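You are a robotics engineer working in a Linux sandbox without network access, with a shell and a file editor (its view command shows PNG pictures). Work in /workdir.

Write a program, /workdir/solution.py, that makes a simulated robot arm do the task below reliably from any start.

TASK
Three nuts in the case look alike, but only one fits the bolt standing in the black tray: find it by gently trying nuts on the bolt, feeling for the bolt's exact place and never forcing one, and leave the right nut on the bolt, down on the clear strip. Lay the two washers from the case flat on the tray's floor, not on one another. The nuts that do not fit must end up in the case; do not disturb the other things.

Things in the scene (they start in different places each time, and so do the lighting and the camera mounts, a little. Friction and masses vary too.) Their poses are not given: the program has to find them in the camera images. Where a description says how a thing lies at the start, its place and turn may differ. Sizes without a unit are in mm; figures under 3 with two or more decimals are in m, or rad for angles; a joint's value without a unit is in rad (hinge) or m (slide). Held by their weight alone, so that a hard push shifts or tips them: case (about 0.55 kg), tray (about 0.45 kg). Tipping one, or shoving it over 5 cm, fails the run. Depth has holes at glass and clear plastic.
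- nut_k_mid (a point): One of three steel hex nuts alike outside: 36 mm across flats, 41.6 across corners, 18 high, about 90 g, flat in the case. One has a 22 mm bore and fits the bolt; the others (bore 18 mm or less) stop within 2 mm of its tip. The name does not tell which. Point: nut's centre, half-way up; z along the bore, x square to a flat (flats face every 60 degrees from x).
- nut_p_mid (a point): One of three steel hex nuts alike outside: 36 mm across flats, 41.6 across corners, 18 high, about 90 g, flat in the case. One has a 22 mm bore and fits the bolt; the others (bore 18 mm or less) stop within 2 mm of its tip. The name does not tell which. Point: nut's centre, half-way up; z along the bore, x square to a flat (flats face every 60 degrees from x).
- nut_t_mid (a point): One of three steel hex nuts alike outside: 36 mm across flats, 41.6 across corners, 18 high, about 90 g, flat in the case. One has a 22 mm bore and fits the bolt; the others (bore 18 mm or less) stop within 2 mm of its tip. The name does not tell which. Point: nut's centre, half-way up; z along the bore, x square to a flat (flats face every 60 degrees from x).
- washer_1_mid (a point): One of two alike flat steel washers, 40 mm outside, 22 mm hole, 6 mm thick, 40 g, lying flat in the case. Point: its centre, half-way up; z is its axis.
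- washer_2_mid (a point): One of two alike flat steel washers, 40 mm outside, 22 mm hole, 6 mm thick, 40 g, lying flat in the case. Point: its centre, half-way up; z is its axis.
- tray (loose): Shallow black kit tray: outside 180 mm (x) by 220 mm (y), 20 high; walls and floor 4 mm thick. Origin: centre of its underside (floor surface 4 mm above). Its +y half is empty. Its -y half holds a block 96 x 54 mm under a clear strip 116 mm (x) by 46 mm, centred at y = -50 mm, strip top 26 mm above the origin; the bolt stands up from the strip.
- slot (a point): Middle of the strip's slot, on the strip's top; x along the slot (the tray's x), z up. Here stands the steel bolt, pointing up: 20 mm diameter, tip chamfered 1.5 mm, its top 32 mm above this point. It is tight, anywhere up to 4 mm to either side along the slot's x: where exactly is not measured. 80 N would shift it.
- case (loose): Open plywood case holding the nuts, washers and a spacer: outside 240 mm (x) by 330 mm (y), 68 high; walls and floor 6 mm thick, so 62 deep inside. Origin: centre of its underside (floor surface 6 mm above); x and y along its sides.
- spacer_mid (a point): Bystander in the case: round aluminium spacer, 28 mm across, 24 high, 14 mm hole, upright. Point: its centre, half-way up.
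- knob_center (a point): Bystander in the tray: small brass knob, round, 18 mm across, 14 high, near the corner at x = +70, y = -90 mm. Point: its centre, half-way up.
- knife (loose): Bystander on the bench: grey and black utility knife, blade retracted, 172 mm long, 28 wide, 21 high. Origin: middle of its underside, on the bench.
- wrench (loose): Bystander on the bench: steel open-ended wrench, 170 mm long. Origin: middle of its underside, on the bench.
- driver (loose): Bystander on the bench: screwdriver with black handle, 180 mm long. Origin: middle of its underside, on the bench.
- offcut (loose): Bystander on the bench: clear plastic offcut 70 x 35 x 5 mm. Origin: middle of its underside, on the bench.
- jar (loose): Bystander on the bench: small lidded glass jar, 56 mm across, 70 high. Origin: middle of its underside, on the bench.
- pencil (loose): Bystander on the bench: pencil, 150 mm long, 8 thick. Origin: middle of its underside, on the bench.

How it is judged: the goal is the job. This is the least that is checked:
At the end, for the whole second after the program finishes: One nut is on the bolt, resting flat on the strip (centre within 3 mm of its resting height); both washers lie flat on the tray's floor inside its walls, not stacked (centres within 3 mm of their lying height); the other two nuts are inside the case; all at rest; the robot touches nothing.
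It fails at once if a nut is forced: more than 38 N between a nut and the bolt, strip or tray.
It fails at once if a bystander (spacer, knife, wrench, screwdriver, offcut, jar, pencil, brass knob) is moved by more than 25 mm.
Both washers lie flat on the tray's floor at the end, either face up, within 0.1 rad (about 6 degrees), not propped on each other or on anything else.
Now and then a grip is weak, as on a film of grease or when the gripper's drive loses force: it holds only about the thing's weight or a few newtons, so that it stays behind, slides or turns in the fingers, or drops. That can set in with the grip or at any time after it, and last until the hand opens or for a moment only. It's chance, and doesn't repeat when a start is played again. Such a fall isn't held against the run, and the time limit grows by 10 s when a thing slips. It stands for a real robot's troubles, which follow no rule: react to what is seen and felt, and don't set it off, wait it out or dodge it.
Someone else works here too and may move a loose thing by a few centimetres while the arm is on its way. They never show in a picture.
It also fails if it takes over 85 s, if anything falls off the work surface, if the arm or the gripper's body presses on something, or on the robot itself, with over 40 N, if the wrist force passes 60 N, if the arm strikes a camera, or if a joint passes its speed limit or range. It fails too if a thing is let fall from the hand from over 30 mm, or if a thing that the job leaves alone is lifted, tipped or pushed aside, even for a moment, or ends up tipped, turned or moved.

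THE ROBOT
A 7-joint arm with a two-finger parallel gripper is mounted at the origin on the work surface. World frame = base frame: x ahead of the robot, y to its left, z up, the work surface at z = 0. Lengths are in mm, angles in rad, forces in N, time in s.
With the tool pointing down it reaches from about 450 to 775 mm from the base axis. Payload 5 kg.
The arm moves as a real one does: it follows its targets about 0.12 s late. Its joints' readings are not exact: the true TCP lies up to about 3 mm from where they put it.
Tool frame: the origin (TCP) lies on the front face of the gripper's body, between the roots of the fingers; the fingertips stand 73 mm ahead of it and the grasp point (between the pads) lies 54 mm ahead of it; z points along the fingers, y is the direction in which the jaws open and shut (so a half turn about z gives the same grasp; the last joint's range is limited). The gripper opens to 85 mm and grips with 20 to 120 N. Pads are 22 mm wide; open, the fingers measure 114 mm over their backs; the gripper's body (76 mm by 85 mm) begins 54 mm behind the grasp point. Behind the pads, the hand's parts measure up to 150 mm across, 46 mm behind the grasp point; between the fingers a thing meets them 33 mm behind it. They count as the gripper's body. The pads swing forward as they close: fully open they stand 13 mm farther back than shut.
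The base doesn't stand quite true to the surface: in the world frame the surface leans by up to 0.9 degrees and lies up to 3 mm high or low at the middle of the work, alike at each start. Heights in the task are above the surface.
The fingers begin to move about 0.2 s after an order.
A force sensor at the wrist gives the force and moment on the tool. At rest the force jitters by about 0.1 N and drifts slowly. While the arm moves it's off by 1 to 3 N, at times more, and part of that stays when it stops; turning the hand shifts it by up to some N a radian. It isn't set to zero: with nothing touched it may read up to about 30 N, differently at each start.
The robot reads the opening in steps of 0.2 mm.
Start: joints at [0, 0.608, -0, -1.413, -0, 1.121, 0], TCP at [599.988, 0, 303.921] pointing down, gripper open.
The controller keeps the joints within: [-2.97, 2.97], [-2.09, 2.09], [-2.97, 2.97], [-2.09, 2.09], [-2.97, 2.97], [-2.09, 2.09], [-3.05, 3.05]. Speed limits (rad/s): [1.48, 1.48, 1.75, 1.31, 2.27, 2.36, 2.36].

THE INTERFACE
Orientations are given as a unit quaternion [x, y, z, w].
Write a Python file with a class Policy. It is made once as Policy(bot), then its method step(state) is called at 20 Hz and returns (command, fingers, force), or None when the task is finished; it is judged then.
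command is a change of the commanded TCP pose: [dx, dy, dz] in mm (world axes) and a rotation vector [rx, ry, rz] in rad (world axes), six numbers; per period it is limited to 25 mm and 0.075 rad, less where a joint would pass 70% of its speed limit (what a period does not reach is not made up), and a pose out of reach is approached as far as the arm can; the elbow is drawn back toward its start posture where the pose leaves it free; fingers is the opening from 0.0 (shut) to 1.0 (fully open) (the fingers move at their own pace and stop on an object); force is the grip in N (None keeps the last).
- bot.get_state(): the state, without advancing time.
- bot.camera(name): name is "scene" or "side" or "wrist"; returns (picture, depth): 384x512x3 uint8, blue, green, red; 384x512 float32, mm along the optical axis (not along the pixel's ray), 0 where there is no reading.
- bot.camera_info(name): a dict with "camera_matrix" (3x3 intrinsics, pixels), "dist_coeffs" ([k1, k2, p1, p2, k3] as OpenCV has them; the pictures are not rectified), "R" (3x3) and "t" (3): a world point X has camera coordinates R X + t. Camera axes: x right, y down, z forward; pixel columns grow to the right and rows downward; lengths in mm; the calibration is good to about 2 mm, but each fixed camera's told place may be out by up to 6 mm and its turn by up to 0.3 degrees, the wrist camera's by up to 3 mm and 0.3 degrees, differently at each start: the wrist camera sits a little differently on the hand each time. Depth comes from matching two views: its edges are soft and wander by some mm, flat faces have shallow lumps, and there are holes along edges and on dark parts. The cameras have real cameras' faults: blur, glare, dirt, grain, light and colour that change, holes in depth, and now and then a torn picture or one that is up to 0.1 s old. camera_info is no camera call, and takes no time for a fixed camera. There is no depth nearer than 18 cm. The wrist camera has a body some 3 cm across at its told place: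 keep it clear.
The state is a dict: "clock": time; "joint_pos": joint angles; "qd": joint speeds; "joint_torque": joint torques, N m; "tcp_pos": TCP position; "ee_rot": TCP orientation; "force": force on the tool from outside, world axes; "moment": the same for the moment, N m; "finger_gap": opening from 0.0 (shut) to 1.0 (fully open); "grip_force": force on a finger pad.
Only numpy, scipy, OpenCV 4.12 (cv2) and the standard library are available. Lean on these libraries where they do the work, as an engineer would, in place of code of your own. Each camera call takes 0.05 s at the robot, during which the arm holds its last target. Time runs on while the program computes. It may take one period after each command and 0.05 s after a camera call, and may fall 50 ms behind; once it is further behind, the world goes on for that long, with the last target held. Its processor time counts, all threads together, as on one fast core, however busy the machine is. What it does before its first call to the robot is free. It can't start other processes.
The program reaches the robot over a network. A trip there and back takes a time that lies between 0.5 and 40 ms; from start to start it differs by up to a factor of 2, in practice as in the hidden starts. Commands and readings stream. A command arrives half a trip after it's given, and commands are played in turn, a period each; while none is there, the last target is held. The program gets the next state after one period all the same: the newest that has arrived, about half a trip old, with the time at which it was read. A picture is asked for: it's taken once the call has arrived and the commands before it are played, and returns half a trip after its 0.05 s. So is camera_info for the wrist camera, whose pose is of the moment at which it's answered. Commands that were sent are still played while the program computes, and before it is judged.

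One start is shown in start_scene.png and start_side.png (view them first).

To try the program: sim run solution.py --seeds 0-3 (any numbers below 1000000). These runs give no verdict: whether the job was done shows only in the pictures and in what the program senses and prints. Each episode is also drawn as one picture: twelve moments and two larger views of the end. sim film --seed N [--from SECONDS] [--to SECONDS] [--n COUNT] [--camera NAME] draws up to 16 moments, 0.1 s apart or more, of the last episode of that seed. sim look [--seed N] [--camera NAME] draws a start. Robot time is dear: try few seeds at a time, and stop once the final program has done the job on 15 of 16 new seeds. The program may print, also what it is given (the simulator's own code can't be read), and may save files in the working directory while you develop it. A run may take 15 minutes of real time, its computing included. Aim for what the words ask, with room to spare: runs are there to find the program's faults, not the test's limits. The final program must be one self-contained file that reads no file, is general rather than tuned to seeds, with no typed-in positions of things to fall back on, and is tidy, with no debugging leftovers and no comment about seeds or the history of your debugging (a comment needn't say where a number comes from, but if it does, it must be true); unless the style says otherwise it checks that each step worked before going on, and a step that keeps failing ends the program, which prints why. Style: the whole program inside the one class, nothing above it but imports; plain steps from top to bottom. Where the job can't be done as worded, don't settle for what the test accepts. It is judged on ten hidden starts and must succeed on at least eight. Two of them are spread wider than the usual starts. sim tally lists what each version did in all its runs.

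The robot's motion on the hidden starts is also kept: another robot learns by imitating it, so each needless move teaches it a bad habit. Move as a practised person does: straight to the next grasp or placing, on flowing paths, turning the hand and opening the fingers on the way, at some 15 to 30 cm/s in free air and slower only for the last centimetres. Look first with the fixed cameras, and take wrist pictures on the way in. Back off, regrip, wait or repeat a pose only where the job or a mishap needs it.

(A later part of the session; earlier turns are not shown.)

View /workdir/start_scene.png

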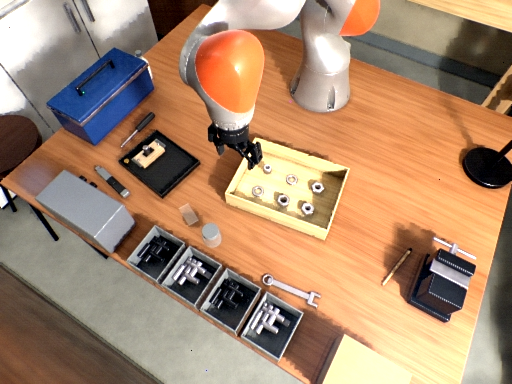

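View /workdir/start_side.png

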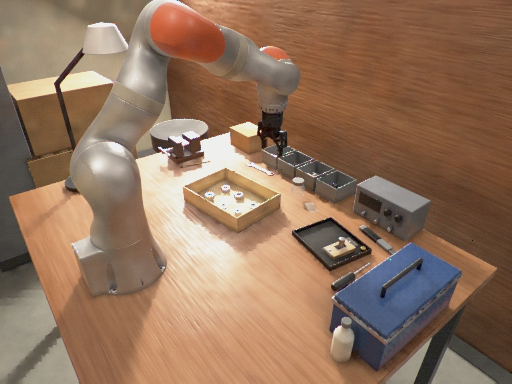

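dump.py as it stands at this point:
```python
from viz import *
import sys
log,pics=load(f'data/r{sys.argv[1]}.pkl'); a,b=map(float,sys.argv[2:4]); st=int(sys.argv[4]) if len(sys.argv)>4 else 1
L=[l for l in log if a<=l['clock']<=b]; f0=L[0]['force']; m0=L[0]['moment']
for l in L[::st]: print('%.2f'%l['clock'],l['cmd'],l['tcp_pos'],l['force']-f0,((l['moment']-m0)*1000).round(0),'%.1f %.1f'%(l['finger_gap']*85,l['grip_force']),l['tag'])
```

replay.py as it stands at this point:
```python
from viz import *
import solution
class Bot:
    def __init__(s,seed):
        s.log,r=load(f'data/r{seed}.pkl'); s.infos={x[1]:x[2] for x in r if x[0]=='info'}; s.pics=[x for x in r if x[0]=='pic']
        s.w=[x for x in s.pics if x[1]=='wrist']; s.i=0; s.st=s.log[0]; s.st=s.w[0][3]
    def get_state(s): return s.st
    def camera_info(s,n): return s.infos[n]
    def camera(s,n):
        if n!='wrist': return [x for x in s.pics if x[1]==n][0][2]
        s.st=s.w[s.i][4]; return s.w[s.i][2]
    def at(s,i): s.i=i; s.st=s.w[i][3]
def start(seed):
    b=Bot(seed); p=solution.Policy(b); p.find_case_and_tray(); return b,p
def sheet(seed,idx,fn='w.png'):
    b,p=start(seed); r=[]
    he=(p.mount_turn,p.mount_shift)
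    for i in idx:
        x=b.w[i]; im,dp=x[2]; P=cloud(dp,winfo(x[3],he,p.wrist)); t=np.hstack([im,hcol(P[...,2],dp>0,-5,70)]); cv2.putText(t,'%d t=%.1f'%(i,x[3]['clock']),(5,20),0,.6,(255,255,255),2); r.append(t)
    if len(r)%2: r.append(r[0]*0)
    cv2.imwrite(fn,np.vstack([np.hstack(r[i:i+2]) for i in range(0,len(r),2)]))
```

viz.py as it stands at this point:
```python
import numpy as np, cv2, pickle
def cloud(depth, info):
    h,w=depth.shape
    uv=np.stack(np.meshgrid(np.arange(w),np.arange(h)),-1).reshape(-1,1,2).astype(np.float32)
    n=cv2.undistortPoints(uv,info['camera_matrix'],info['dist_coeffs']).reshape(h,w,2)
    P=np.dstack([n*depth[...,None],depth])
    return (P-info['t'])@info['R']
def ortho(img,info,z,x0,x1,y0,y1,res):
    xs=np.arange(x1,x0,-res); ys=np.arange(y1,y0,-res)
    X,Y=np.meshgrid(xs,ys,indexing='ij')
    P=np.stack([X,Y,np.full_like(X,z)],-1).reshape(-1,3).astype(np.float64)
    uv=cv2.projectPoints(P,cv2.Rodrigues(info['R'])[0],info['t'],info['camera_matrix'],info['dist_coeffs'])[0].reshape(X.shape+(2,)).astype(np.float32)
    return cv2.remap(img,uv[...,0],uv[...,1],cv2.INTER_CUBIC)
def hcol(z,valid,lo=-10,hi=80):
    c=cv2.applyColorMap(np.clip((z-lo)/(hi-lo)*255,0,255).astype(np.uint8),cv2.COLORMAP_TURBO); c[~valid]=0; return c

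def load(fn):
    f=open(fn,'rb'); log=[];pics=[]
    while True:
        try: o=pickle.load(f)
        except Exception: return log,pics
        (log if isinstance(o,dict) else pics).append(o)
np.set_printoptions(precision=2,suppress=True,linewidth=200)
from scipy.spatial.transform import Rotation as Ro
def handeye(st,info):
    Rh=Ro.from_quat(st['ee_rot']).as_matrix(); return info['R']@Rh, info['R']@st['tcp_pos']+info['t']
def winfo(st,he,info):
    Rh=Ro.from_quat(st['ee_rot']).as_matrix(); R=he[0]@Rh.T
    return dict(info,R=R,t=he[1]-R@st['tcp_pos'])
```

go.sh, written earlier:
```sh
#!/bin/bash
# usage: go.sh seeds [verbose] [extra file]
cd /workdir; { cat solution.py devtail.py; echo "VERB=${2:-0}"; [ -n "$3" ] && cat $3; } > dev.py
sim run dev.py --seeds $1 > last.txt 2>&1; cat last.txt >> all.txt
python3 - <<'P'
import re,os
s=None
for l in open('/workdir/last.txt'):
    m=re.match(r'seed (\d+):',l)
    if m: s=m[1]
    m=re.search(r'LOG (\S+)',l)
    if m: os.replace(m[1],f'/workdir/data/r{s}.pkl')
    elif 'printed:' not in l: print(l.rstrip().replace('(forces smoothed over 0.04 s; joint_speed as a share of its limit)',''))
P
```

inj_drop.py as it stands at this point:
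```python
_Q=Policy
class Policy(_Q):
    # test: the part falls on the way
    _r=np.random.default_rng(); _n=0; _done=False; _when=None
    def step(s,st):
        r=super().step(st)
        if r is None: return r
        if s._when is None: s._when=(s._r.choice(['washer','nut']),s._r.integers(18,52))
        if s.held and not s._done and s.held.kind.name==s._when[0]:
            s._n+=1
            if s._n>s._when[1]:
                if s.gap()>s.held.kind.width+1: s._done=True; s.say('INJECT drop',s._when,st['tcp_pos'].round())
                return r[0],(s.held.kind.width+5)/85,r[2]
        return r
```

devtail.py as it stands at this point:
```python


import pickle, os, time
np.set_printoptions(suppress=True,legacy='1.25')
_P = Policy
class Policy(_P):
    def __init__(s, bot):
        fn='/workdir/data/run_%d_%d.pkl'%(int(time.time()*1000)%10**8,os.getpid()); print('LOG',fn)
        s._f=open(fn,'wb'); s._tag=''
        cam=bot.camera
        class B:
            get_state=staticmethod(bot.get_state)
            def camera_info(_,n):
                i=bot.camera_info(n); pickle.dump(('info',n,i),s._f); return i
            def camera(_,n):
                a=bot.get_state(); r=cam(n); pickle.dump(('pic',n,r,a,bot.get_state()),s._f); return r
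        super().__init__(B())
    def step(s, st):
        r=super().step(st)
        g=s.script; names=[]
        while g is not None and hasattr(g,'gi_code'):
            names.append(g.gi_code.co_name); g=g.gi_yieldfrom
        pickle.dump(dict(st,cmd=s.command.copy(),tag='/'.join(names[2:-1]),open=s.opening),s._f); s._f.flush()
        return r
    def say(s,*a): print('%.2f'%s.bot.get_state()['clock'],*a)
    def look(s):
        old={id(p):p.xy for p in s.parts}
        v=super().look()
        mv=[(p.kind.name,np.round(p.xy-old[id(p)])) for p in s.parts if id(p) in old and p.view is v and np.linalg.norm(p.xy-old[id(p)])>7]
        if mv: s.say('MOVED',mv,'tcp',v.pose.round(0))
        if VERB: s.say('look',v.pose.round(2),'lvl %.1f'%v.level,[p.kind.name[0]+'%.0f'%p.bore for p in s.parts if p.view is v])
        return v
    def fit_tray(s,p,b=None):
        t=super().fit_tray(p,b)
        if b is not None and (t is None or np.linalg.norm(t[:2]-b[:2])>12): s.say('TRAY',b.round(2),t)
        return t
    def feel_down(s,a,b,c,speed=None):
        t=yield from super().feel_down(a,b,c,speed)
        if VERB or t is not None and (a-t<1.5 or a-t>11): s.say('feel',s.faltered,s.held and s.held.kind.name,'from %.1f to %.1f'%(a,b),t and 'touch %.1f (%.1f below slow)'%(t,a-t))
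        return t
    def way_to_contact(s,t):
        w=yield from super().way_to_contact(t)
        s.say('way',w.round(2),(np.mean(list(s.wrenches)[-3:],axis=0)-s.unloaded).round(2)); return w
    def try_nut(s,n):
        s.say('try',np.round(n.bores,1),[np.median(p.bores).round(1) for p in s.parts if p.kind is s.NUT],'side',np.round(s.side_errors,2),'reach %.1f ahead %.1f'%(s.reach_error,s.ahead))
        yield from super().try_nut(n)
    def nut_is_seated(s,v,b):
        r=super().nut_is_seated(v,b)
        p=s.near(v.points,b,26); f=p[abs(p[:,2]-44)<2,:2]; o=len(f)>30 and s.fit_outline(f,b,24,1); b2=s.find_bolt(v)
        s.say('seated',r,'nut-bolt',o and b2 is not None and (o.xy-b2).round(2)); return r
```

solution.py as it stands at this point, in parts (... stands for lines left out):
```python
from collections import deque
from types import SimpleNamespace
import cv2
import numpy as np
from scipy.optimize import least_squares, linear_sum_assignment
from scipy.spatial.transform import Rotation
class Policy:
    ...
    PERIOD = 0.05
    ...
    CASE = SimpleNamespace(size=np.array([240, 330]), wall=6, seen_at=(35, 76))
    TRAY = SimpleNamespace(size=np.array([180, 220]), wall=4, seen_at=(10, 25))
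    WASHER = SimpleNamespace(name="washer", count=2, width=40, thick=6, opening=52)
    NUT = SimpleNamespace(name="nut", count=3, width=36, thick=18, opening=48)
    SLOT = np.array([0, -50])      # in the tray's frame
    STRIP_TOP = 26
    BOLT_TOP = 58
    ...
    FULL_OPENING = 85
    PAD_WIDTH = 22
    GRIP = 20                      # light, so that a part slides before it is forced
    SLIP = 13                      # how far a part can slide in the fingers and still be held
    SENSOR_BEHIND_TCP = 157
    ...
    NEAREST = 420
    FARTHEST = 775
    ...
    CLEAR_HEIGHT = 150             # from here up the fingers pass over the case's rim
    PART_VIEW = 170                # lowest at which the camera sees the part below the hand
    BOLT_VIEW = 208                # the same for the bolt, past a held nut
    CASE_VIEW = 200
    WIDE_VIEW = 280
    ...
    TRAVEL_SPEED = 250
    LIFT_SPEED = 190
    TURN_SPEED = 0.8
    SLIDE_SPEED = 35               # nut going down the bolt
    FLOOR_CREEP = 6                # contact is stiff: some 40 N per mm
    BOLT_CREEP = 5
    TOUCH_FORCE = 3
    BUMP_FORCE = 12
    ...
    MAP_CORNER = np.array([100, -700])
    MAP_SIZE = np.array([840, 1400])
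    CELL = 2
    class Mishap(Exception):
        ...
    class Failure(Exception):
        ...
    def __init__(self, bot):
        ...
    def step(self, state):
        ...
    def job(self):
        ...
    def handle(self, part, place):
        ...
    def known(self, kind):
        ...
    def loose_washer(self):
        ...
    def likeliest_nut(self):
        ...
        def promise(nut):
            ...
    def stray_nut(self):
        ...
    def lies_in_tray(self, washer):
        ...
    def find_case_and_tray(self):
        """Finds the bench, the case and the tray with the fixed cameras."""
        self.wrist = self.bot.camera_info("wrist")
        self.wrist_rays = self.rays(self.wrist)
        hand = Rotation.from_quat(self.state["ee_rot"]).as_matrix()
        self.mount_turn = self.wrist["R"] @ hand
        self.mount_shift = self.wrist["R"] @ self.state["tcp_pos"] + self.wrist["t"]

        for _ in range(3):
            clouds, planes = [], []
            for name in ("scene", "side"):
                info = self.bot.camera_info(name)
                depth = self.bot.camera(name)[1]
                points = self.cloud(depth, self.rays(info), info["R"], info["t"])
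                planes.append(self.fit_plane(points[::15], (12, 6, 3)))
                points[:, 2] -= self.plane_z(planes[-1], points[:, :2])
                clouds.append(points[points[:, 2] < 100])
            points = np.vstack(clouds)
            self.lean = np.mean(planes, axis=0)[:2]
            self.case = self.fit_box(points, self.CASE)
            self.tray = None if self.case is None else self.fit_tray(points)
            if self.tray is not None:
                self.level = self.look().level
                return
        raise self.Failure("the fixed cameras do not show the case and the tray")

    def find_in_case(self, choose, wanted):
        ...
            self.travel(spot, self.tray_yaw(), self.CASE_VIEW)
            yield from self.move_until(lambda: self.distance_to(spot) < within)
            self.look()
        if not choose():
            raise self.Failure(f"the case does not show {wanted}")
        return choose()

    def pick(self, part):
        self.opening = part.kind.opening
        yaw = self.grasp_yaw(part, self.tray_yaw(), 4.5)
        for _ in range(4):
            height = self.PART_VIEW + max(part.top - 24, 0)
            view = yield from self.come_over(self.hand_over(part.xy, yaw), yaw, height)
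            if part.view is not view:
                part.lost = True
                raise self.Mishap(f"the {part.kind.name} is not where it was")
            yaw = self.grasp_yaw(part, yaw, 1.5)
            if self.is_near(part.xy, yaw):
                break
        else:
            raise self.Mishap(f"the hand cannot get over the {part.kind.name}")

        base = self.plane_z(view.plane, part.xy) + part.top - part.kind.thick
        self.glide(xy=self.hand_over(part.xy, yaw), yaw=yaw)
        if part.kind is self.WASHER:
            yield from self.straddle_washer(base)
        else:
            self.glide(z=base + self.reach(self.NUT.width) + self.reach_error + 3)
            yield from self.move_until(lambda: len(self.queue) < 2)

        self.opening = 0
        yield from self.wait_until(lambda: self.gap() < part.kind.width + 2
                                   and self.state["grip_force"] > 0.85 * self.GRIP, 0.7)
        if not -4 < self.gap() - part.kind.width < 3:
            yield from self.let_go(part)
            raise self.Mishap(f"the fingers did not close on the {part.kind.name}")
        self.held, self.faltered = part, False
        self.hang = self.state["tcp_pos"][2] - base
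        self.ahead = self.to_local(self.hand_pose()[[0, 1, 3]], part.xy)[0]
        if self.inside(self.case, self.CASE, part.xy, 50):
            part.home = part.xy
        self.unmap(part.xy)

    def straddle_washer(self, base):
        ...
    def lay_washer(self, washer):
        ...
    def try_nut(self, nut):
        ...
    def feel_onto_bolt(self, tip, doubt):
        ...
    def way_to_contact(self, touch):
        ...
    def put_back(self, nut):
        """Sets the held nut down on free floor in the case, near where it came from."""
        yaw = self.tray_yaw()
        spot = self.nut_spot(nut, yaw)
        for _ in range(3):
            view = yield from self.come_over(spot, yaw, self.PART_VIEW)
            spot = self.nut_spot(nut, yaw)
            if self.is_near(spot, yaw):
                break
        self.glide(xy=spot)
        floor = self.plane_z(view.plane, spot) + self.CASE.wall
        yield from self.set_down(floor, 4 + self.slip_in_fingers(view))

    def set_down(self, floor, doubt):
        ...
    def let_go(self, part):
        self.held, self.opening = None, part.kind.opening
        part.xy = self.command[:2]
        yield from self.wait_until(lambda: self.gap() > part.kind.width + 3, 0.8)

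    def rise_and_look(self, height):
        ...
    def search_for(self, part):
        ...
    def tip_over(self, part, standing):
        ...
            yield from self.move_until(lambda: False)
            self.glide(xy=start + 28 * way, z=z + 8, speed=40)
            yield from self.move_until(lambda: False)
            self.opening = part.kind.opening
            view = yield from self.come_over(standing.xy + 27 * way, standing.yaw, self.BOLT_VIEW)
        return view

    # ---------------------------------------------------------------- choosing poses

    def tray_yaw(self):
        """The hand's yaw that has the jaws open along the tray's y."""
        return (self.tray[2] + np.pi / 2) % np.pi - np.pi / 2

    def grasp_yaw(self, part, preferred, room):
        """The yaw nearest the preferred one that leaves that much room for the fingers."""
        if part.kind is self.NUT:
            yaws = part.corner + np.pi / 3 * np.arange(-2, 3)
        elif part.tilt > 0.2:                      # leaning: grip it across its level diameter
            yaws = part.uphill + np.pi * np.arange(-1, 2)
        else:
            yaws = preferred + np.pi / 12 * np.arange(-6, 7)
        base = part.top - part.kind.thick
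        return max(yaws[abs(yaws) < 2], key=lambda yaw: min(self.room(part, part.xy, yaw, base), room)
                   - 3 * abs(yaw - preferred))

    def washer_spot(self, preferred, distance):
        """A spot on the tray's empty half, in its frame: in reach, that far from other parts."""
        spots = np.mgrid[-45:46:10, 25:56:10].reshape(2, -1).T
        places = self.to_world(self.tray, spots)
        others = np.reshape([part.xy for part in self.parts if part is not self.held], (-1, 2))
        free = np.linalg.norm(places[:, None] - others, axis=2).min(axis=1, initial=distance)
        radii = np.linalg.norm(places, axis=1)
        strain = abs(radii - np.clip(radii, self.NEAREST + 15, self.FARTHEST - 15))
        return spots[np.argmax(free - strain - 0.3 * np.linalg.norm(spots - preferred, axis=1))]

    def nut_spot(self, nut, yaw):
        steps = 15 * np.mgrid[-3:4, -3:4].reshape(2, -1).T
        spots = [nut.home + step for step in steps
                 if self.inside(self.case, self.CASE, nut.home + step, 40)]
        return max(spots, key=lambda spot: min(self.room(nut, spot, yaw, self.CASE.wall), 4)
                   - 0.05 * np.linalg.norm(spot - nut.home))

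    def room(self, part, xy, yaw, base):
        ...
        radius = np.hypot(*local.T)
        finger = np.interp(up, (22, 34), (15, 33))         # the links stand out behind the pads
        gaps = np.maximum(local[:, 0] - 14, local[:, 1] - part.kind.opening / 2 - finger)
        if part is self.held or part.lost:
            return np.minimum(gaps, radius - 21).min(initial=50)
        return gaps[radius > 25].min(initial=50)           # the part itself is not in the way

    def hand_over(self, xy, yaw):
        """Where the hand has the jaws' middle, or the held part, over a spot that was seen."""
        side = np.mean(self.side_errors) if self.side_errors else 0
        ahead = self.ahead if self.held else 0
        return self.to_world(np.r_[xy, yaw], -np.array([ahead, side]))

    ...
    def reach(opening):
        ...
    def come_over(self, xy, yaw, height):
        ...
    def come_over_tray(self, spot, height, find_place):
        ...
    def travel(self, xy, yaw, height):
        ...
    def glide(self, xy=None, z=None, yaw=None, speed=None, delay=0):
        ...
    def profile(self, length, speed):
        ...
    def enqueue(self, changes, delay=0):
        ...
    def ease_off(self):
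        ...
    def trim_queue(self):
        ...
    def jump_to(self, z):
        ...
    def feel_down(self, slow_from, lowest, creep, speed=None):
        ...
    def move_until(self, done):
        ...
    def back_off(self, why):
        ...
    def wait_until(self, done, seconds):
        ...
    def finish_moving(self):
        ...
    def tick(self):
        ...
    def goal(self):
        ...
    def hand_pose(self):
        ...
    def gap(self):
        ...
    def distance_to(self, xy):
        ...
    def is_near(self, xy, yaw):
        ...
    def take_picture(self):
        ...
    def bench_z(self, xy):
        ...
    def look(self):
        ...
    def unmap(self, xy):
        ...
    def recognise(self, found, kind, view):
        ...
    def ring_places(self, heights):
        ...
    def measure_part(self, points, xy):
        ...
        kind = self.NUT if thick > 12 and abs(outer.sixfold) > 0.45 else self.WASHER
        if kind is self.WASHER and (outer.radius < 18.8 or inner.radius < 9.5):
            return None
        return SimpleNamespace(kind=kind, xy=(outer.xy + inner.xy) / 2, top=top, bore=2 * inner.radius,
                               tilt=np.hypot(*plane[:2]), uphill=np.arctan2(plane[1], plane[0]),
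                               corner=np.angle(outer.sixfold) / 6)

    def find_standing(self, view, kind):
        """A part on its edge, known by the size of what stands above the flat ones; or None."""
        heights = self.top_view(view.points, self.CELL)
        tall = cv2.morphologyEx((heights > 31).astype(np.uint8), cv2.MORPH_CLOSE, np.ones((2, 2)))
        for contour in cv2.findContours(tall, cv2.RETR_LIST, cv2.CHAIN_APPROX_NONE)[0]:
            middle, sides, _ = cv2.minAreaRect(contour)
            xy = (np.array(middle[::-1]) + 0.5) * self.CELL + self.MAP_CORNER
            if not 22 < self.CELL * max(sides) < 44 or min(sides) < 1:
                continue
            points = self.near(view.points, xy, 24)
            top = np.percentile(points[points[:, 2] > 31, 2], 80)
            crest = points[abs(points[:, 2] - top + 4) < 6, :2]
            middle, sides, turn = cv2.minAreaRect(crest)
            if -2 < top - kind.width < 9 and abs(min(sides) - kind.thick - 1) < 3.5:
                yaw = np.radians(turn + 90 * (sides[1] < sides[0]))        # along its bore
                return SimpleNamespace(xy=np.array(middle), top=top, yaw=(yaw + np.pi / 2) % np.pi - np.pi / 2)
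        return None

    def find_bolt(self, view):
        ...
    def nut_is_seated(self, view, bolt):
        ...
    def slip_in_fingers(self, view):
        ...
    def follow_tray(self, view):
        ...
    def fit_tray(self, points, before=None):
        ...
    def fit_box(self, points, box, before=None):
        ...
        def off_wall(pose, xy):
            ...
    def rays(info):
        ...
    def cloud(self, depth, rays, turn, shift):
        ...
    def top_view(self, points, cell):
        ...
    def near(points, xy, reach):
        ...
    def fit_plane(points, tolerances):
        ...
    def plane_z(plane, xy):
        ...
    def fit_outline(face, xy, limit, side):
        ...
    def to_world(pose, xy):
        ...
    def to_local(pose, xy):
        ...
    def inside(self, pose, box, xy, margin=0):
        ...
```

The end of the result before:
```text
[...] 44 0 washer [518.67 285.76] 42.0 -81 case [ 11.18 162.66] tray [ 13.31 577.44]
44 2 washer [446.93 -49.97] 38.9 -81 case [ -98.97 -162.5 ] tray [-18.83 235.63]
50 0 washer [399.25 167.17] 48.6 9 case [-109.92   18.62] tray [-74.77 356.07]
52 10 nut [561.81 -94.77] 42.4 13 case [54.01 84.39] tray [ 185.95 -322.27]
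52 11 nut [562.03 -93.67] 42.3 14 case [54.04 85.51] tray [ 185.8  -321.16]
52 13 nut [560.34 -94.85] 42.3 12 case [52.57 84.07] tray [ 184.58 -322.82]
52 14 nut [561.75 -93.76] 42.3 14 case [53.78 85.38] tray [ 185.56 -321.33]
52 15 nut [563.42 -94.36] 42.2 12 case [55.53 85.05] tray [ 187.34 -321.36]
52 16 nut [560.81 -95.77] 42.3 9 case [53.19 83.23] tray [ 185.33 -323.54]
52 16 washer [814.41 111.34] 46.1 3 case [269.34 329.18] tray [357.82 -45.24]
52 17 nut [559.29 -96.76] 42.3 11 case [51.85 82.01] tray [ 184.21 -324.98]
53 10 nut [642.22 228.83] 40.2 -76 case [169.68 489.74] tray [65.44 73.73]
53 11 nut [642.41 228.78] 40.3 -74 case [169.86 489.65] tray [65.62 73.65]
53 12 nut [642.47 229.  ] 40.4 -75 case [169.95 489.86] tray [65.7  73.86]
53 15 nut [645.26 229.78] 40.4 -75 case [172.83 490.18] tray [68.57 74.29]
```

```bash
cd /workdir; python3 - <<'E'
s=open('solution.py').read()
def rep(a,b,n=1):
    global s
    assert s.count(a)==n,(s.count(a),a); s=s.replace(a,b)
def between(a,b,new):
    global s
    i=s.index(a); j=s.index(b,i); s=s[:i]+new+s[j:]
between("            for _ in range(3):\n                standing","    # ---------------------------------------------------------------- choosing",'''            if part.lost and part.kind is self.NUT:
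                yield from self.recover_nut(part, view)
            if not part.lost:
                return
        raise self.Failure(f"a lost {part.kind.name} is nowhere to be seen")

    def recover_nut(self, nut, view):
        """A nut that is not seen lying flat may have fallen onto the bolt, or onto its side."""
        bolt = None if self.fitted else self.find_bolt(view)
        if bolt is not None and self.nut_is_seated(view, bolt):
            nut.lost, self.fitted = False, nut
        for _ in range(3):
            standing = nut.lost and self.find_standing_nut(view)
            if standing:
                self.opening = 0
                view = yield from self.come_over(standing.xy, standing.yaw, self.CASE_VIEW)
                standing = self.find_standing_nut(view)
            if standing:
                view = yield from self.tip_over(nut, standing)

    def tip_over(self, nut, standing):
        """Pushes a standing nut over by its top edge, toward free floor, and looks at it."""
        self.unmap(standing.xy)
        floor, edge = standing.top - self.NUT.width, standing.top - 7
        back = self.NUT.thick / 2 + self.PAD_WIDTH / 2 + 5
        axis = np.array([np.cos(standing.yaw), np.sin(standing.yaw)])

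        def room_to_push(way):
            behind = self.room(nut, standing.xy - back * way, standing.yaw, edge - 4)
            ahead = self.room(nut, standing.xy + 27 * way, standing.yaw, floor)
            return 3 * min(behind, 0) + min(ahead, 5)

        way = max((axis, -axis), key=room_to_push)
        start = self.hand_over(standing.xy - back * way, standing.yaw)
        z = self.bench_z(start) + edge + self.reach(0) + self.reach_error
        self.glide(xy=start, yaw=standing.yaw)
        self.glide(z=z, delay=4)
        yield from self.move_until(lambda: False)
        self.glide(xy=start + 28 * way, z=z + 8, speed=40)         # the edge rises as it tips
        yield from self.move_until(lambda: False)
        self.opening = self.NUT.opening
        return (yield from self.come_over(standing.xy + 27 * way, standing.yaw, self.BOLT_VIEW))

''')
rep('''    def find_standing(self, view, kind):
        """A part on its edge,''','''    def find_standing_nut(self, view):
        """A nut on its side,''')
rep("-2 < top - kind.width < 9 and abs(min(sides) - kind.thick - 1) < 3.5","-2 < top - self.NUT.width < 13 and abs(min(sides) - self.NUT.thick - 1) < 3.5")
open('solution.py','w').write(s)
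E
sed "s/s._r.choice(\['washer','nut'\]),s._r.integers(18,52)/'nut',s._r.integers(17,36)/" inj_drop.py > inj_dropn.py
./go.sh 52-59 0 inj_dropn.py | grep -v -e ' try ' -e drawn; for s in 52 53 54 55 56 57 58 59; do echo -n "$s: "; python3 dump.py $s 0 99 | grep -c tip_over; done
```

```text
seed 52: ran (34.72 s, 0.08 s of it while the program computed)
  peaks : {'wrist_N': 21.16, 'joint_speed': 0.37}
    24.12 INJECT drop ('nut', 29) [501. -28. 246.]
    24.5 s: the nut slipped from the fingers
    25.18 MOVED [('nut', array([20., 38.]))] tcp [493.  60. 222.  -0.]
    32.91 seated True nut-bolt [0.17 0.2 ]
    Done: the nut is down on the strip and both washers lie in the tray.
seed 53: ran (36.1 s, 0.12 s of it while the program computed)
  peaks : {'wrist_N': 12.31, 'joint_speed': 0.43}
    23.05 INJECT drop ('nut', 18) [ 531. -102.  235.]
    23.4 s: the nut slipped from the fingers
    24.12 seated False nut-bolt None
    25.18 seated False nut-bolt None
    26.43 seated False nut-bolt False
    31.88 seated False nut-bolt False
    Stopped: a lost nut is nowhere to be seen
seed 54: stopped at 26.65 s: the arm or the gripper's body pressed on something with over 40 N (gripper body on case_c4) (26.65 s, 0.13 s of it while the program computed)
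  peaks : {'wrist_N': 49.29, 'joint_speed': 0.43}
    22.79 INJECT drop ('nut', 26) [ 462. -153.  245.]
    23.1 s: the nut slipped from the fingers
    23.86 MOVED [('nut', array([-10., -55.]))] tcp [486. -68. 220.  -0.]
seed 55: ran (36.43 s, 0.1 s of it while the program computed)
  peaks : {'wrist_N': 21.53, 'joint_speed': 0.47}
    24.93 INJECT drop ('nut', 24) [475. -27. 251.]
    25.3 s: the nut slipped from the fingers
    25.89 MOVED [('nut', array([115., -23.]))] tcp [473.  61. 226.   0.]
    34.62 seated True nut-bolt [ 0.04 -0.17]
    Done: the nut is down on the strip and both washers lie in the tray.
seed 56: ran (38.82 s, 0.13 s of it while the program computed)
  peaks : {'wrist_N': 14.29, 'joint_speed': 0.48}
    24.47 INJECT drop ('nut', 20) [470. 250. 243.]
    24.8 s: the nut slipped from the fingers
    26.58 MOVED [('nut', array([-27., -10.]))] tcp [450. 166. 289.  -0.]
    28.94 seated False nut-bolt False
    Stopped: a lost nut is nowhere to be seen
seed 57: ran (36.39 s, 0.08 s of it while the program computed)
  peaks : {'wrist_N': 18.66, 'joint_speed': 0.53}
    22.65 INJECT drop ('nut', 25) [488. -50. 252.]
    23.0 s: the nut slipped from the fingers
    23.71 MOVED [('nut', array([96., 55.]))] tcp [ 466. -135.  227.    0.]
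    34.58 seated True nut-bolt [0.79 0.58]
    Done: the nut is down on the strip and both washers lie in the tray.
seed 58: stopped at 42.28 s: the arm or the gripper's body pressed on something with over 40 N (gripper body on case_c4) (42.28 s, 0.13 s of it while the program computed)
  peaks : {'wrist_N': 73.21, 'joint_speed': 0.48}
    4.6 s: the washer slipped from the fingers
    18.5 s: the washer slipped from the fingers
    32.64 INJECT drop ('nut', 35) [567. 187. 248.]
    33.0 s: the nut slipped from the fingers
    33.50 seated False nut-bolt False
    34.51 seated False nut-bolt False
    38.98 MOVED [('nut', array([ -67., -237.]))] tcp [519. -11. 216.  -1.]
seed 59: stopped at 29.21 s: the arm or the gripper's body pressed on something with over 40 N (gripper body on case_c3) (29.21 s, 0.18 s of it while the program computed)
  peaks : {'wrist_N': 71.8, 'joint_speed': 0.49}
    8.04 TRAY [606.74 202.15   0.32] [619.21607681 206.49657793   0.33798955]
    25.55 INJECT drop ('nut', 20) [ 520. -190.  245.]
    25.9 s: the nut slipped from the fingers
    27.67 MOVED [('nut', array([ -8., -34.]))] tcp [ 508. -108.  291.    1.]
8 run
52: 0
53: 0
54: 0
55: 0
56: 0
57: 0
58: 59
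59: 0
```

```bash
cd /workdir; python3 - <<'E'
from replay import *
r=[]
for s,ts in ((53,(24,25.1,27)),(54,(23.7,24.5)),(56,(26.5,27.5,28.8,30)),(58,(34.4,38.8,40)),(59,(27.5,28.2))):
    b,p=start(s); print(s,'case',p.case,[round(x[3]['clock'],1) for x in b.w][8:])
    for t in ts:
        c=[x for x in b.w if x[3]['clock']>t-.05]; x=c[0] if c else b.w[-1]
        im,dp=x[2]; P=cloud(dp,winfo(x[3],(p.mount_turn,p.mount_shift),p.wrist)); t=np.hstack([im[:290],hcol(P[...,2],dp>0,-5,70)[:290]]); cv2.putText(t,'%d t=%.1f'%(s,x[3]['clock']),(5,20),0,.7,(0,255,0),2); r.append(t)
cv2.imwrite('w.png',np.vstack([np.hstack(r[i:i+2]) for i in range(0,len(r),2)]))
E
for s in 54 58 59; do python3 dump.py $s 20 99 | tail -4|cut -c1-170; done
```

View /workdir/w.png

```text
53 case [ 554.65 -282.02    0.16] [24.1, 25.1, 26.4, 28.6, 30.4, 31.8, 33.3, 34.7]
54 case [ 442.4  -258.28    0.02] [23.8, 26.0]
56 case [490.47 290.16   0.05] [19.2, 22.2, 25.5, 26.5, 28.9, 31.7, 33.0, 34.5, 36.0, 37.5]
58 case [ 488.68 -186.85   -0.09] [19.8, 24.7, 27.3, 29.5, 33.4, 34.5, 35.9, 38.9, 39.8, 41.6]
59 case [ 441.43 -223.16   -0.04] [26.6, 27.6, 28.6]
26.47 [ 473.23 -123.78   93.11    1.29] [ 473.52 -123.86  124.35] [1.74 2.74 0.78] [  16. -122. -302.] 47.9 0.0 pick/move_until
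26.52 [ 473.23 -123.78   87.48    1.29] [ 473.39 -123.83  114.07] [1.67 1.7  0.08] [  42. -141. -318.] 47.9 0.0 pick/move_until
26.57 [ 473.23 -123.78   84.1     1.29] [ 473.3  -123.8   104.82] [ 2.12  0.54 -0.92] [  34. -125. -313.] 47.9 0.0 pick/move_until
26.62 [ 473.23 -123.78   82.64    1.29] [ 473.21 -123.73   96.92] [ 1.4   0.87 -0.89] [  32. -137. -289.] 47.9 0.0 pick/move_until
42.11 [514.23  -7.82  98.13  -1.3 ] [514.56  -7.87 134.69] [ 0.58 -0.45  0.79] [  -8.  -21. -120.] 47.9 0.2 pick/move_until
42.16 [514.23  -7.82  90.15  -1.3 ] [514.47  -7.75 123.05] [-1.41  2.81  1.31] [ 523.   82. -207.] 47.9 1.6 pick/move_until
42.21 [514.23  -7.82  83.67  -1.3 ] [514.36  -7.66 112.17] [-1.54  4.03  2.36] [ 636.  102. -220.] 47.9 2.0 pick/move_until
42.26 [514.23  -7.82  79.15  -1.3 ] [514.33  -7.64 102.5 ] [-0.34  4.23  2.47] [ 711.  130. -249.] 47.9 2.3 pick/move_until
29.03 [ 540.4  -143.88   97.71    0.4 ] [ 540.57 -144.06  129.54] [-4.1  -1.58  4.93] [-234.  901. -112.] 47.9 2.1 pick/move_until
29.08 [ 540.4  -143.88   90.96    0.4 ] [ 540.39 -144.01  119.47] [-2.47 -0.22  3.91] [-145.  539.  -75.] 47.9 1.4 pick/move_until
29.13 [ 540.4  -143.88   86.24    0.4 ] [ 540.33 -143.93  110.02] [-1.59  0.58  2.69] [-129.  513.  -66.] 47.9 1.4 pick/move_until
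29.18 [ 540.4  -143.88   83.55    0.4 ] [ 540.27 -143.92  101.55] [-1.9   0.7   2.58] [-136.  452.  -65.] 47.9 1.2 pick/move_until
```

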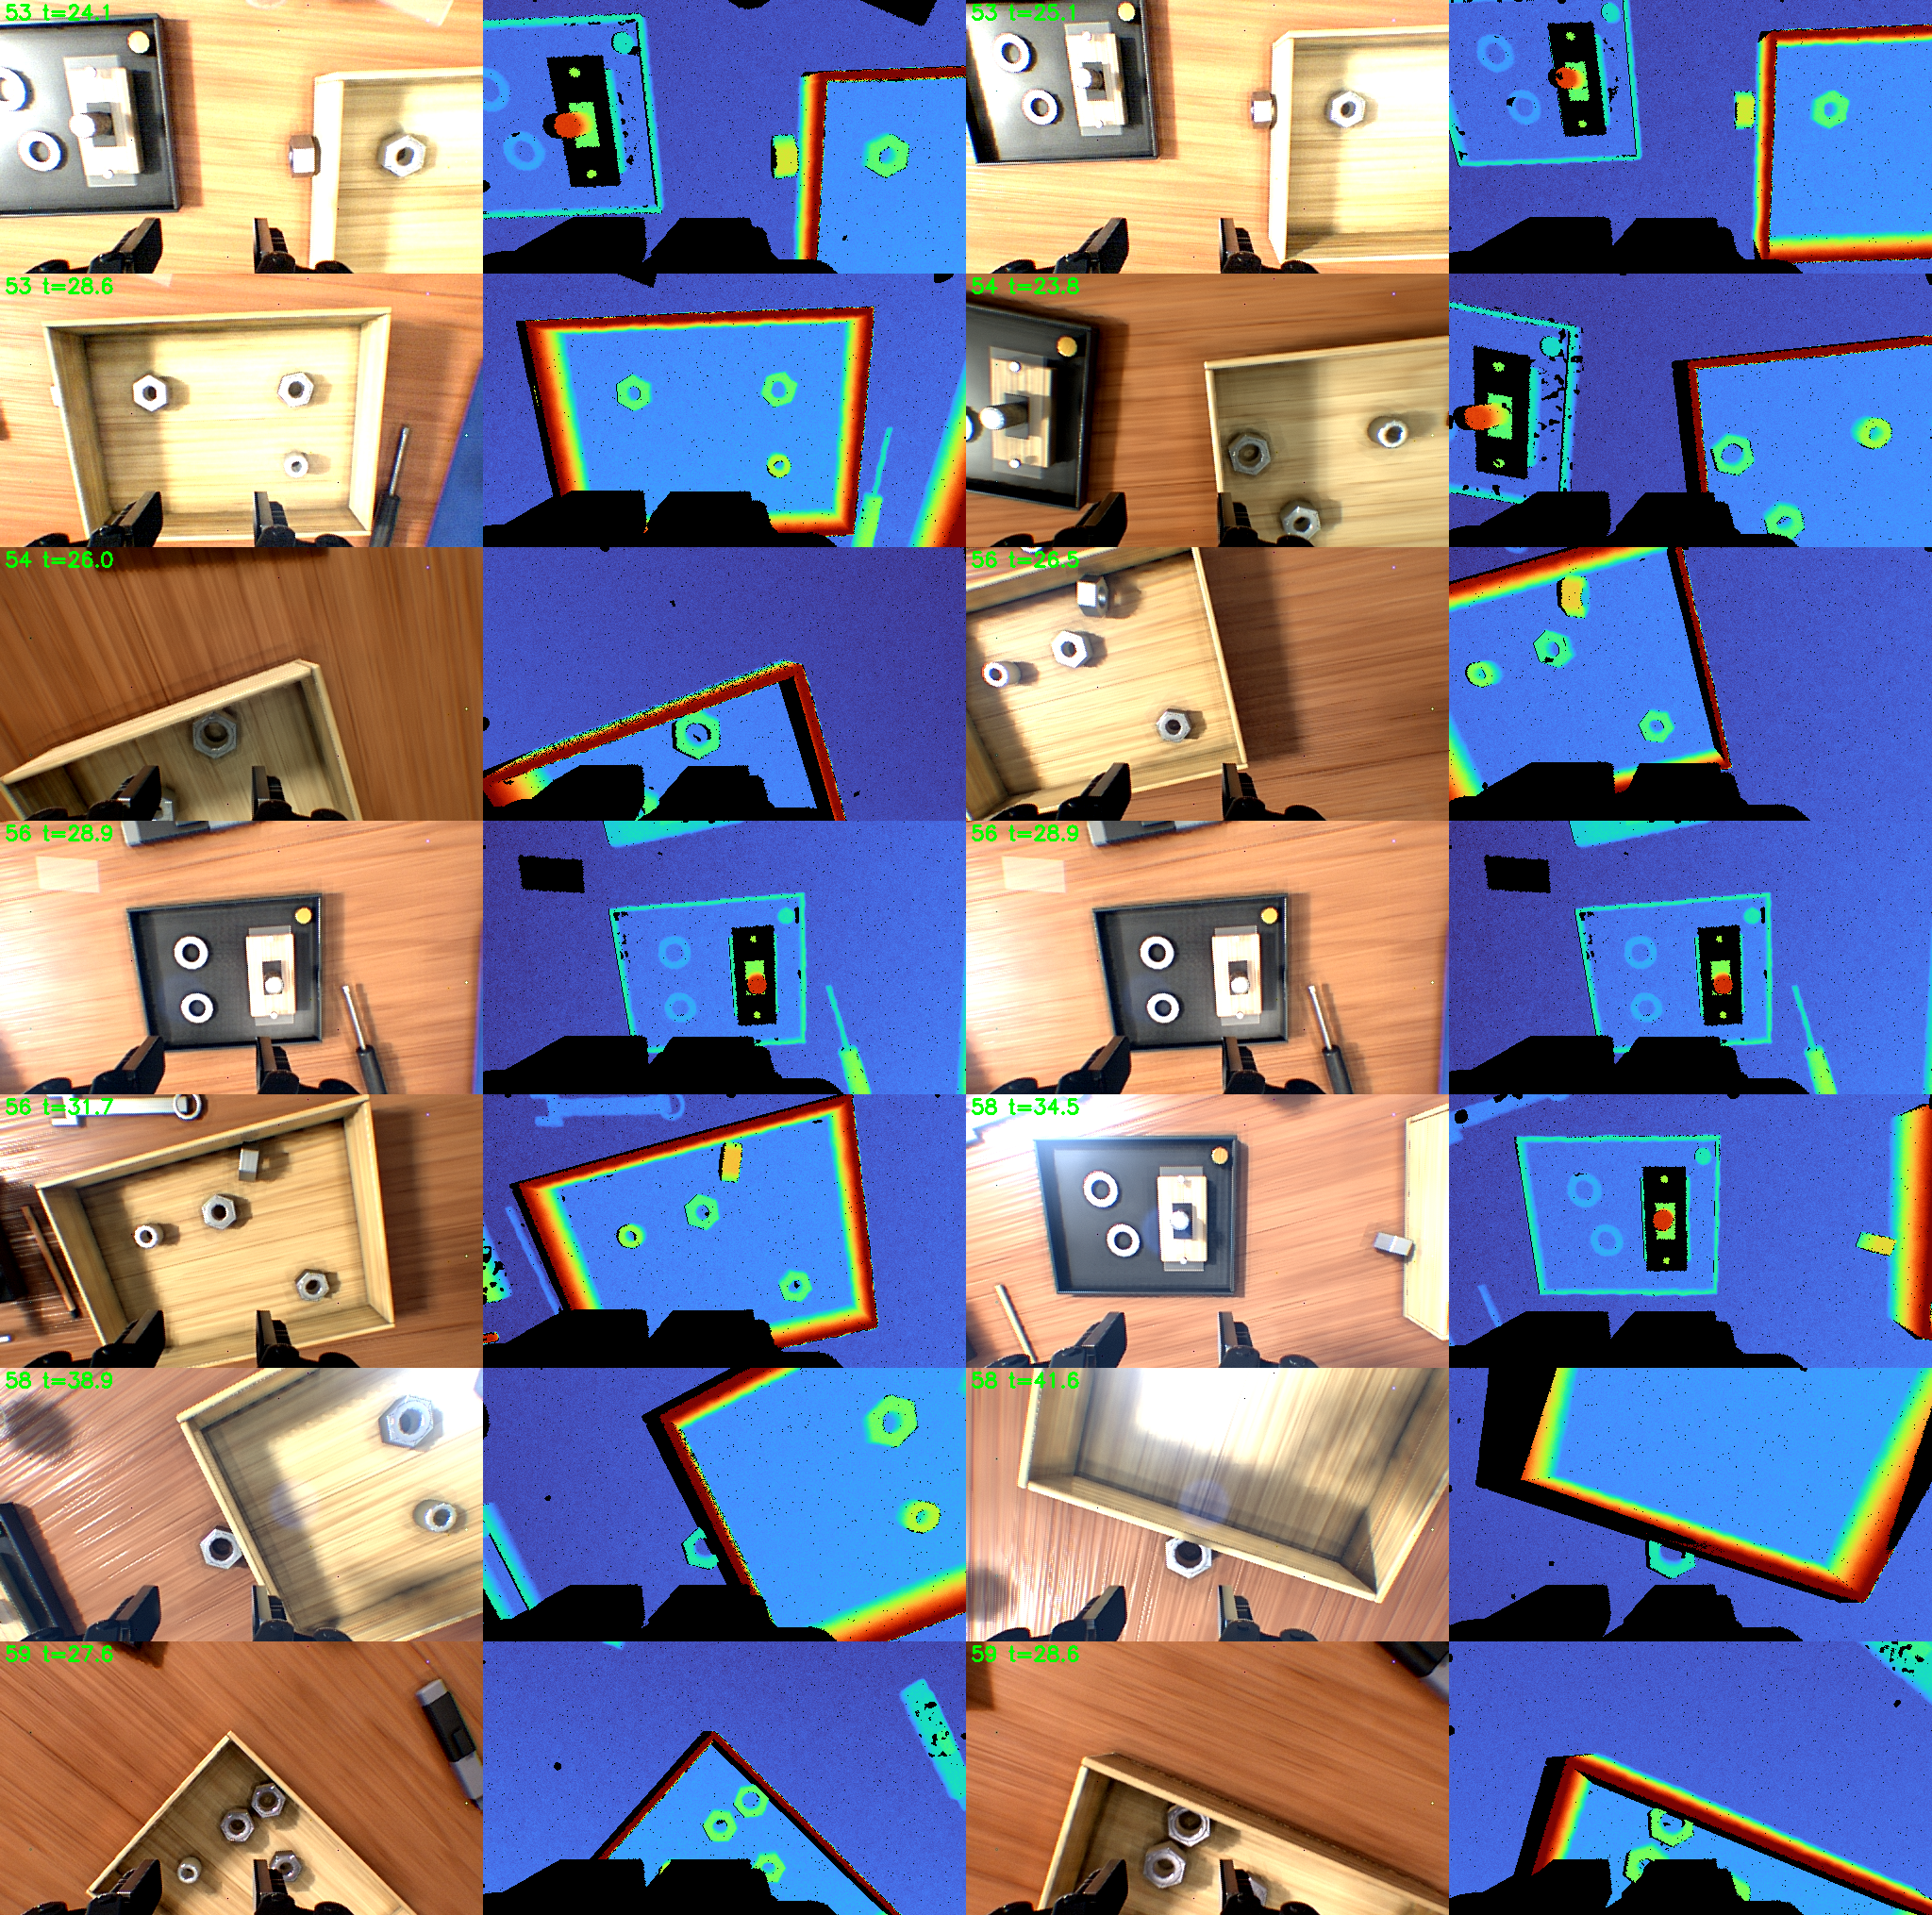

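```bash
cd /workdir; python3 - <<'E'
from viz import *
import glob,re
n=0;w=0
for f in sorted(glob.glob('data/r[0-9]*.pkl')):
    log,_=load(f); s=re.findall(r'\d+',f)[0]; ev=[]; t0=None
    for a,b in zip(log,log[1:]):
        if 'pick' in a['tag'] and b['open']==0 and ('lay' in b['tag'] or 'try' in b['tag']): t0=b['clock']; n+=1; flag=False
        if t0 and b['open']==0 and not flag and abs(b['grip_force']-20)>4: flag=True; ev.append('weak@%.1fs g=%.0f'%(b['clock']-t0,b['grip_force']))
        if t0 and a['open']==0 and 'search' in b['tag'] and 'search' not in a['tag']: ev.append('DROP@%.1fs z=%.0f'%(b['clock']-t0,b['tcp_pos'][2]))
        if b['open']>0: t0=None
    if ev: print(s,ev)
print(n,'grips')
E
python3 - <<'E'
s=open('/workdir/solution.py').read()
def rep(a,b,n=1):
    global s
    assert s.count(a)==n,(s.count(a),a); s=s.replace(a,b)
def between(a,b,new):
    global s
    i=s.index(a); j=s.index(b,i); s=s[:i]+new+s[j:]
between("    def pick(","        if part.kind is self.WASHER:\n            yield",'''    def pick(self, part):
        self.opening = part.kind.opening
        grasp = self.plan_grasp(part, self.tray_yaw(), 4.5)
        for _ in range(4):
            height = self.PART_VIEW + max(part.top - 24, 0)
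            view = yield from self.come_over(self.hand_over(grasp.xy, grasp.yaw), grasp.yaw, height)
            if part.view is not view:
                part.lost = True
                raise self.Mishap(f"the {part.kind.name} is not where it was")
            grasp = self.plan_grasp(part, grasp.yaw, 1.5)
            if self.is_near(grasp.xy, grasp.yaw):
                break
        else:
            raise self.Mishap(f"the hand cannot get over the {part.kind.name}")
        if grasp.room < -2:
            raise self.Failure(f"there is no room for the fingers around a {part.kind.name}")

        base = self.plane_z(view.plane, part.xy) + part.top - part.kind.thick
        self.glide(xy=self.hand_over(grasp.xy, grasp.yaw), yaw=grasp.yaw)
''')
rep("self.gap() < part.kind.width + 2\n","self.gap() < 43\n")
rep("not -4 < self.gap() - part.kind.width < 3:","not part.kind.width - 4 < self.gap() < 43:")
rep("self.gap() > part.kind.width + 3, 0.8)","self.gap() > 43, 0.8)")
s=s.replace("self.gap() < 43","self.gap() < self.WIDEST").replace("self.gap() > 43","self.gap() > self.WIDEST")
rep("    SLOT = ","    WIDEST = 43                    # no part is as wide as this\n    SLOT = ")
between("    def grasp_yaw(","    def washer_spot(",'''    def plan_grasp(self, part, preferred, room):
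        """The grasp nearest the preferred yaw that leaves that much room around the hand.

        A nut is taken by its flats, a leaning washer across its level diameter. In a tight
        place any yaw will do, and the part may be held off-centre.
        """
        if part.kind is self.NUT:
            yaws = part.corner + np.pi / 3 * np.arange(-2, 3)
        elif part.tilt > 0.2:
            yaws = part.uphill + np.pi * np.arange(-1, 2)
        else:
            yaws = preferred + np.pi / 12 * np.arange(-6, 7)

        def grasp(yaw, shift):
            xy = self.to_world(np.r_[part.xy, yaw], np.array([shift, 0]))
            gap = self.room(xy, yaw, part.top - part.kind.thick, part.kind.opening, besides=part.xy)
            merit = min(gap, room) - 3 * abs(yaw - preferred) - 0.1 * abs(shift)
            return SimpleNamespace(xy=xy, yaw=yaw, room=gap, merit=merit)

        best = max((grasp(yaw, 0) for yaw in yaws if abs(yaw) < 2), key=lambda g: g.merit)
        if best.room < 1:
            yaws = np.r_[preferred, np.arange(-1.8, 1.9, 0.09)]
            best = max((grasp(yaw, shift) for yaw in yaws for shift in (0, -4, 4)),
                       key=lambda g: g.merit + 2 * min(g.room, room))
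        return best

''')
rep("self.room(nut, spot, yaw, self.CASE.wall)","self.room(spot, yaw, self.CASE.wall, self.NUT.opening)")
between("    def room(","    def hand_over(",'''    def room(self, xy, yaw, base, opening, besides=None):
        """Least gap between the mapped things and the hand, with its tips at height base.

        The part that lies at besides is not in the way. Without one, an open hand needs
        room for a part between its fingers too.
        """
        low = np.maximum((xy - 80 - self.MAP_CORNER) // self.CELL, 0).astype(int)
        patch = self.map[low[0]:low[0] + 160 // self.CELL, low[1]:low[1] + 160 // self.CELL] - base
        up = patch[patch > 3.5]
        cells = (np.argwhere(patch > 3.5) + low + 0.5) * self.CELL + self.MAP_CORNER
        local = abs(self.to_local(np.r_[xy, yaw], cells))
        finger = np.interp(up, (22, 34), (15, 33))         # the links stand out behind the pads
        gaps = np.maximum(local[:, 0] - 14, local[:, 1] - opening / 2 - finger)
        if besides is not None:
            gaps = gaps[(np.linalg.norm(cells - besides, axis=1) > 25) | (up > 30)]
        elif opening:
            gaps = np.minimum(gaps, np.hypot(*local.T) - self.WIDEST / 2)
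        return gaps.min(initial=50)

''')
between("        def room_to_push(","        start = self.hand_over(",'''        ways = [way for way in (axis, -axis) if self.room(standing.xy - back * way, standing.yaw, edge, 0) > -2]
        if not ways:
            raise self.Failure("there is no room to tip over a nut that fell on its side")
        way = max(ways, key=lambda way: self.room(standing.xy + 27 * way, standing.yaw, floor, self.NUT.opening))
''')
rep("np.sin(standing.yaw)])\n\n","np.sin(standing.yaw)])\n")
open('/workdir/solution.py','w').write(s)
E
sed -i "s/^    def try_nut(s,n):/    def plan_grasp(s,p,y,r):\n        g=super().plan_grasp(p,y,r)\n        if g.room<r: s.say('GRASP room %.1f yaw %.2f pref %.2f'%(g.room,g.yaw,y),(g.xy-p.xy).round())\n        return g\n    def try_nut(s,n):/" devtail.py
cat > inj_fix.py <<'E'
_Q2=Policy
class Policy(_Q2):
    def __init__(s,bot):
        super().__init__(bot)
    def job(s):
        g=super().job(); first=next(g)
        k={442:26,441:20,488:35,554:34,507:18}; x=min(k,key=lambda v:abs(v-s.case[0])+(100 if v==442 and s.case[1]>-240 else 0)+(100 if v==441 and s.case[1]<-240 else 0))
        s._when=('nut',k[x]); yield first; yield from g
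E
cat inj_drop.py inj_fix.py > inj_tmp.py; for s in 52-54 58-59; do ./go.sh $s 0 inj_tmp.py | grep -v -e ' try ' -e drawn; done
```

```text
10 ['weak@0.4s g=14']
11 ['weak@1.4s g=8']
14 ['weak@2.3s g=5']
16 ['weak@1.2s g=6', 'weak@2.5s g=11']
24 ['weak@0.2s g=5', 'DROP@0.3s z=94']
4 ['weak@0.4s g=11', 'DROP@0.6s z=132']
43 ['weak@0.2s g=13', 'DROP@0.4s z=92', 'weak@0.7s g=0', 'DROP@1.1s z=211', 'weak@0.2s g=5', 'DROP@0.3s z=92']
44 ['weak@2.9s g=0', 'DROP@3.2s z=112']
45 ['weak@2.8s g=0', 'DROP@3.2s z=201']
46 ['weak@1.8s g=0', 'DROP@2.1s z=199', 'weak@0.3s g=14']
47 ['weak@1.8s g=0', 'DROP@2.1s z=217']
48 ['weak@1.9s g=0', 'DROP@2.2s z=217']
49 ['weak@1.3s g=0', 'DROP@1.7s z=218']
5 ['weak@0.2s g=13', 'weak@5.1s g=10']
50 ['weak@1.6s g=0', 'DROP@2.0s z=219']
51 ['weak@0.6s g=24', 'weak@1.2s g=0', 'DROP@1.6s z=261']
52 ['weak@0.8s g=8', 'DROP@2.1s z=246']
53 ['weak@1.2s g=0', 'DROP@1.5s z=247']
54 ['weak@1.5s g=0', 'DROP@1.9s z=245']
55 ['weak@1.4s g=0', 'DROP@1.8s z=251']
56 ['weak@1.2s g=0', 'DROP@1.6s z=246']
57 ['weak@1.5s g=0', 'DROP@1.9s z=252']
58 ['weak@0.6s g=5', 'DROP@0.7s z=155', 'weak@0.2s g=0', 'DROP@0.3s z=88', 'weak@2.0s g=0', 'DROP@2.4s z=224']
59 ['weak@1.2s g=0', 'DROP@1.6s z=248']
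7 ['weak@0.2s g=3', 'DROP@0.4s z=106']
180 grips
seed 52: ran (35.67 s, 0.18 s of it while the program computed)
  peaks : {'wrist_N': 18.49, 'joint_speed': 0.45}
    24.38 INJECT drop ('nut', 35) [494.  46. 246.]
    24.7 s: the nut slipped from the fingers
    25.43 MOVED [('nut', array([ -2., -67.]))] tcp [486. 134. 223.  -0.]
    25.43 GRASP room 2.1 yaw 0.13 pref -0.33 [0. 0.]
    33.86 seated True nut-bolt [0.45 0.03]
    Done: the nut is down on the strip and both washers lie in the tray.
seed 53: ran (39.49 s, 0.13 s of it while the program computed)
  peaks : {'wrist_N': 15.25, 'joint_speed': 0.45}
    23.98 INJECT drop ('nut', 34) [592.  78. 241.]
    24.3 s: the nut slipped from the fingers
    24.94 MOVED [('nut', array([ 51., 121.]))] tcp [597.  93. 209.   0.]
    24.94 GRASP room 2.1 yaw 0.14 pref 0.14 [0. 0.]
    26.01 GRASP room -0.6 yaw 0.14 pref 0.14 [0. 0.]
    31.38 feel False nut from 144.8 to 129.4 touch 133.2 (11.6 below slow)
    31.68 way [ 0.8 -0.6] [ 0.57  0.4   3.32  0.07 -0.16  0.01]
    32.67 way [0.7  0.71] [ 1.51  1.53  2.3   0.37 -0.33 -0.02]
    37.68 seated True nut-bolt [-0.02 -0.28]
    Done: the nut is down on the strip and both washers lie in the tray.
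seed 54: ran (37.55 s, 0.17 s of it while the program computed)
  peaks : {'wrist_N': 20.47, 'joint_speed': 0.42}
    17.72 GRASP room 4.1 yaw 0.69 pref -0.25 [0. 0.]
    22.88 INJECT drop ('nut', 26) [ 462. -153.  245.]
    23.2 s: the nut slipped from the fingers
    23.95 MOVED [('nut', array([-12., -55.]))] tcp [486. -68. 220.  -0.]
    23.95 GRASP room -6.7 yaw -1.80 pref -0.25 [1. 4.]
    35.74 seated True nut-bolt [ 0.21 -0.13]
    Done: the nut is down on the strip and both washers lie in the tray.
3 run
seed 58: ran (45.4 s, 0.13 s of it while the program computed)
  peaks : {'wrist_N': 20.48, 'joint_speed': 0.48}
    14.4 s: the washer slipped from the fingers
    23.21 GRASP room 1.0 yaw -1.29 pref -0.24 [0. 0.]
    28.52 INJECT drop ('nut', 35) [567. 187. 247.]
    28.9 s: the nut slipped from the fingers
    29.38 seated False nut-bolt None
    33.85 MOVED [('nut', array([-133., -189.]))] tcp [452.  41. 216.  -1.]
    43.59 seated True nut-bolt [0.16 0.19]
    Done: the nut is down on the strip and both washers lie in the tray.
seed 59: ran (32.2 s, 0.1 s of it while the program computed)
  peaks : {'wrist_N': 21.9, 'joint_speed': 0.49}
    8.01 TRAY [606.74 202.15   0.32] [619.28419976 206.34211823   0.33897311]
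    22.66 GRASP room 3.1 yaw 1.26 pref 0.34 [0. 0.]
    27.57 INJECT drop ('nut', 20) [ 521. -190.  245.]
    27.9 s: the nut slipped from the fingers
    29.68 MOVED [('nut', array([-5., -7.]))] tcp [ 508. -108.  291.    1.]
    29.68 GRASP room -6.4 yaw 0.18 pref 0.34 [-4. -1.]
    30.90 GRASP room -6.4 yaw 0.00 pref 0.18 [0. 0.]
    Stopped: there is no room for the fingers around a nut
2 run
```

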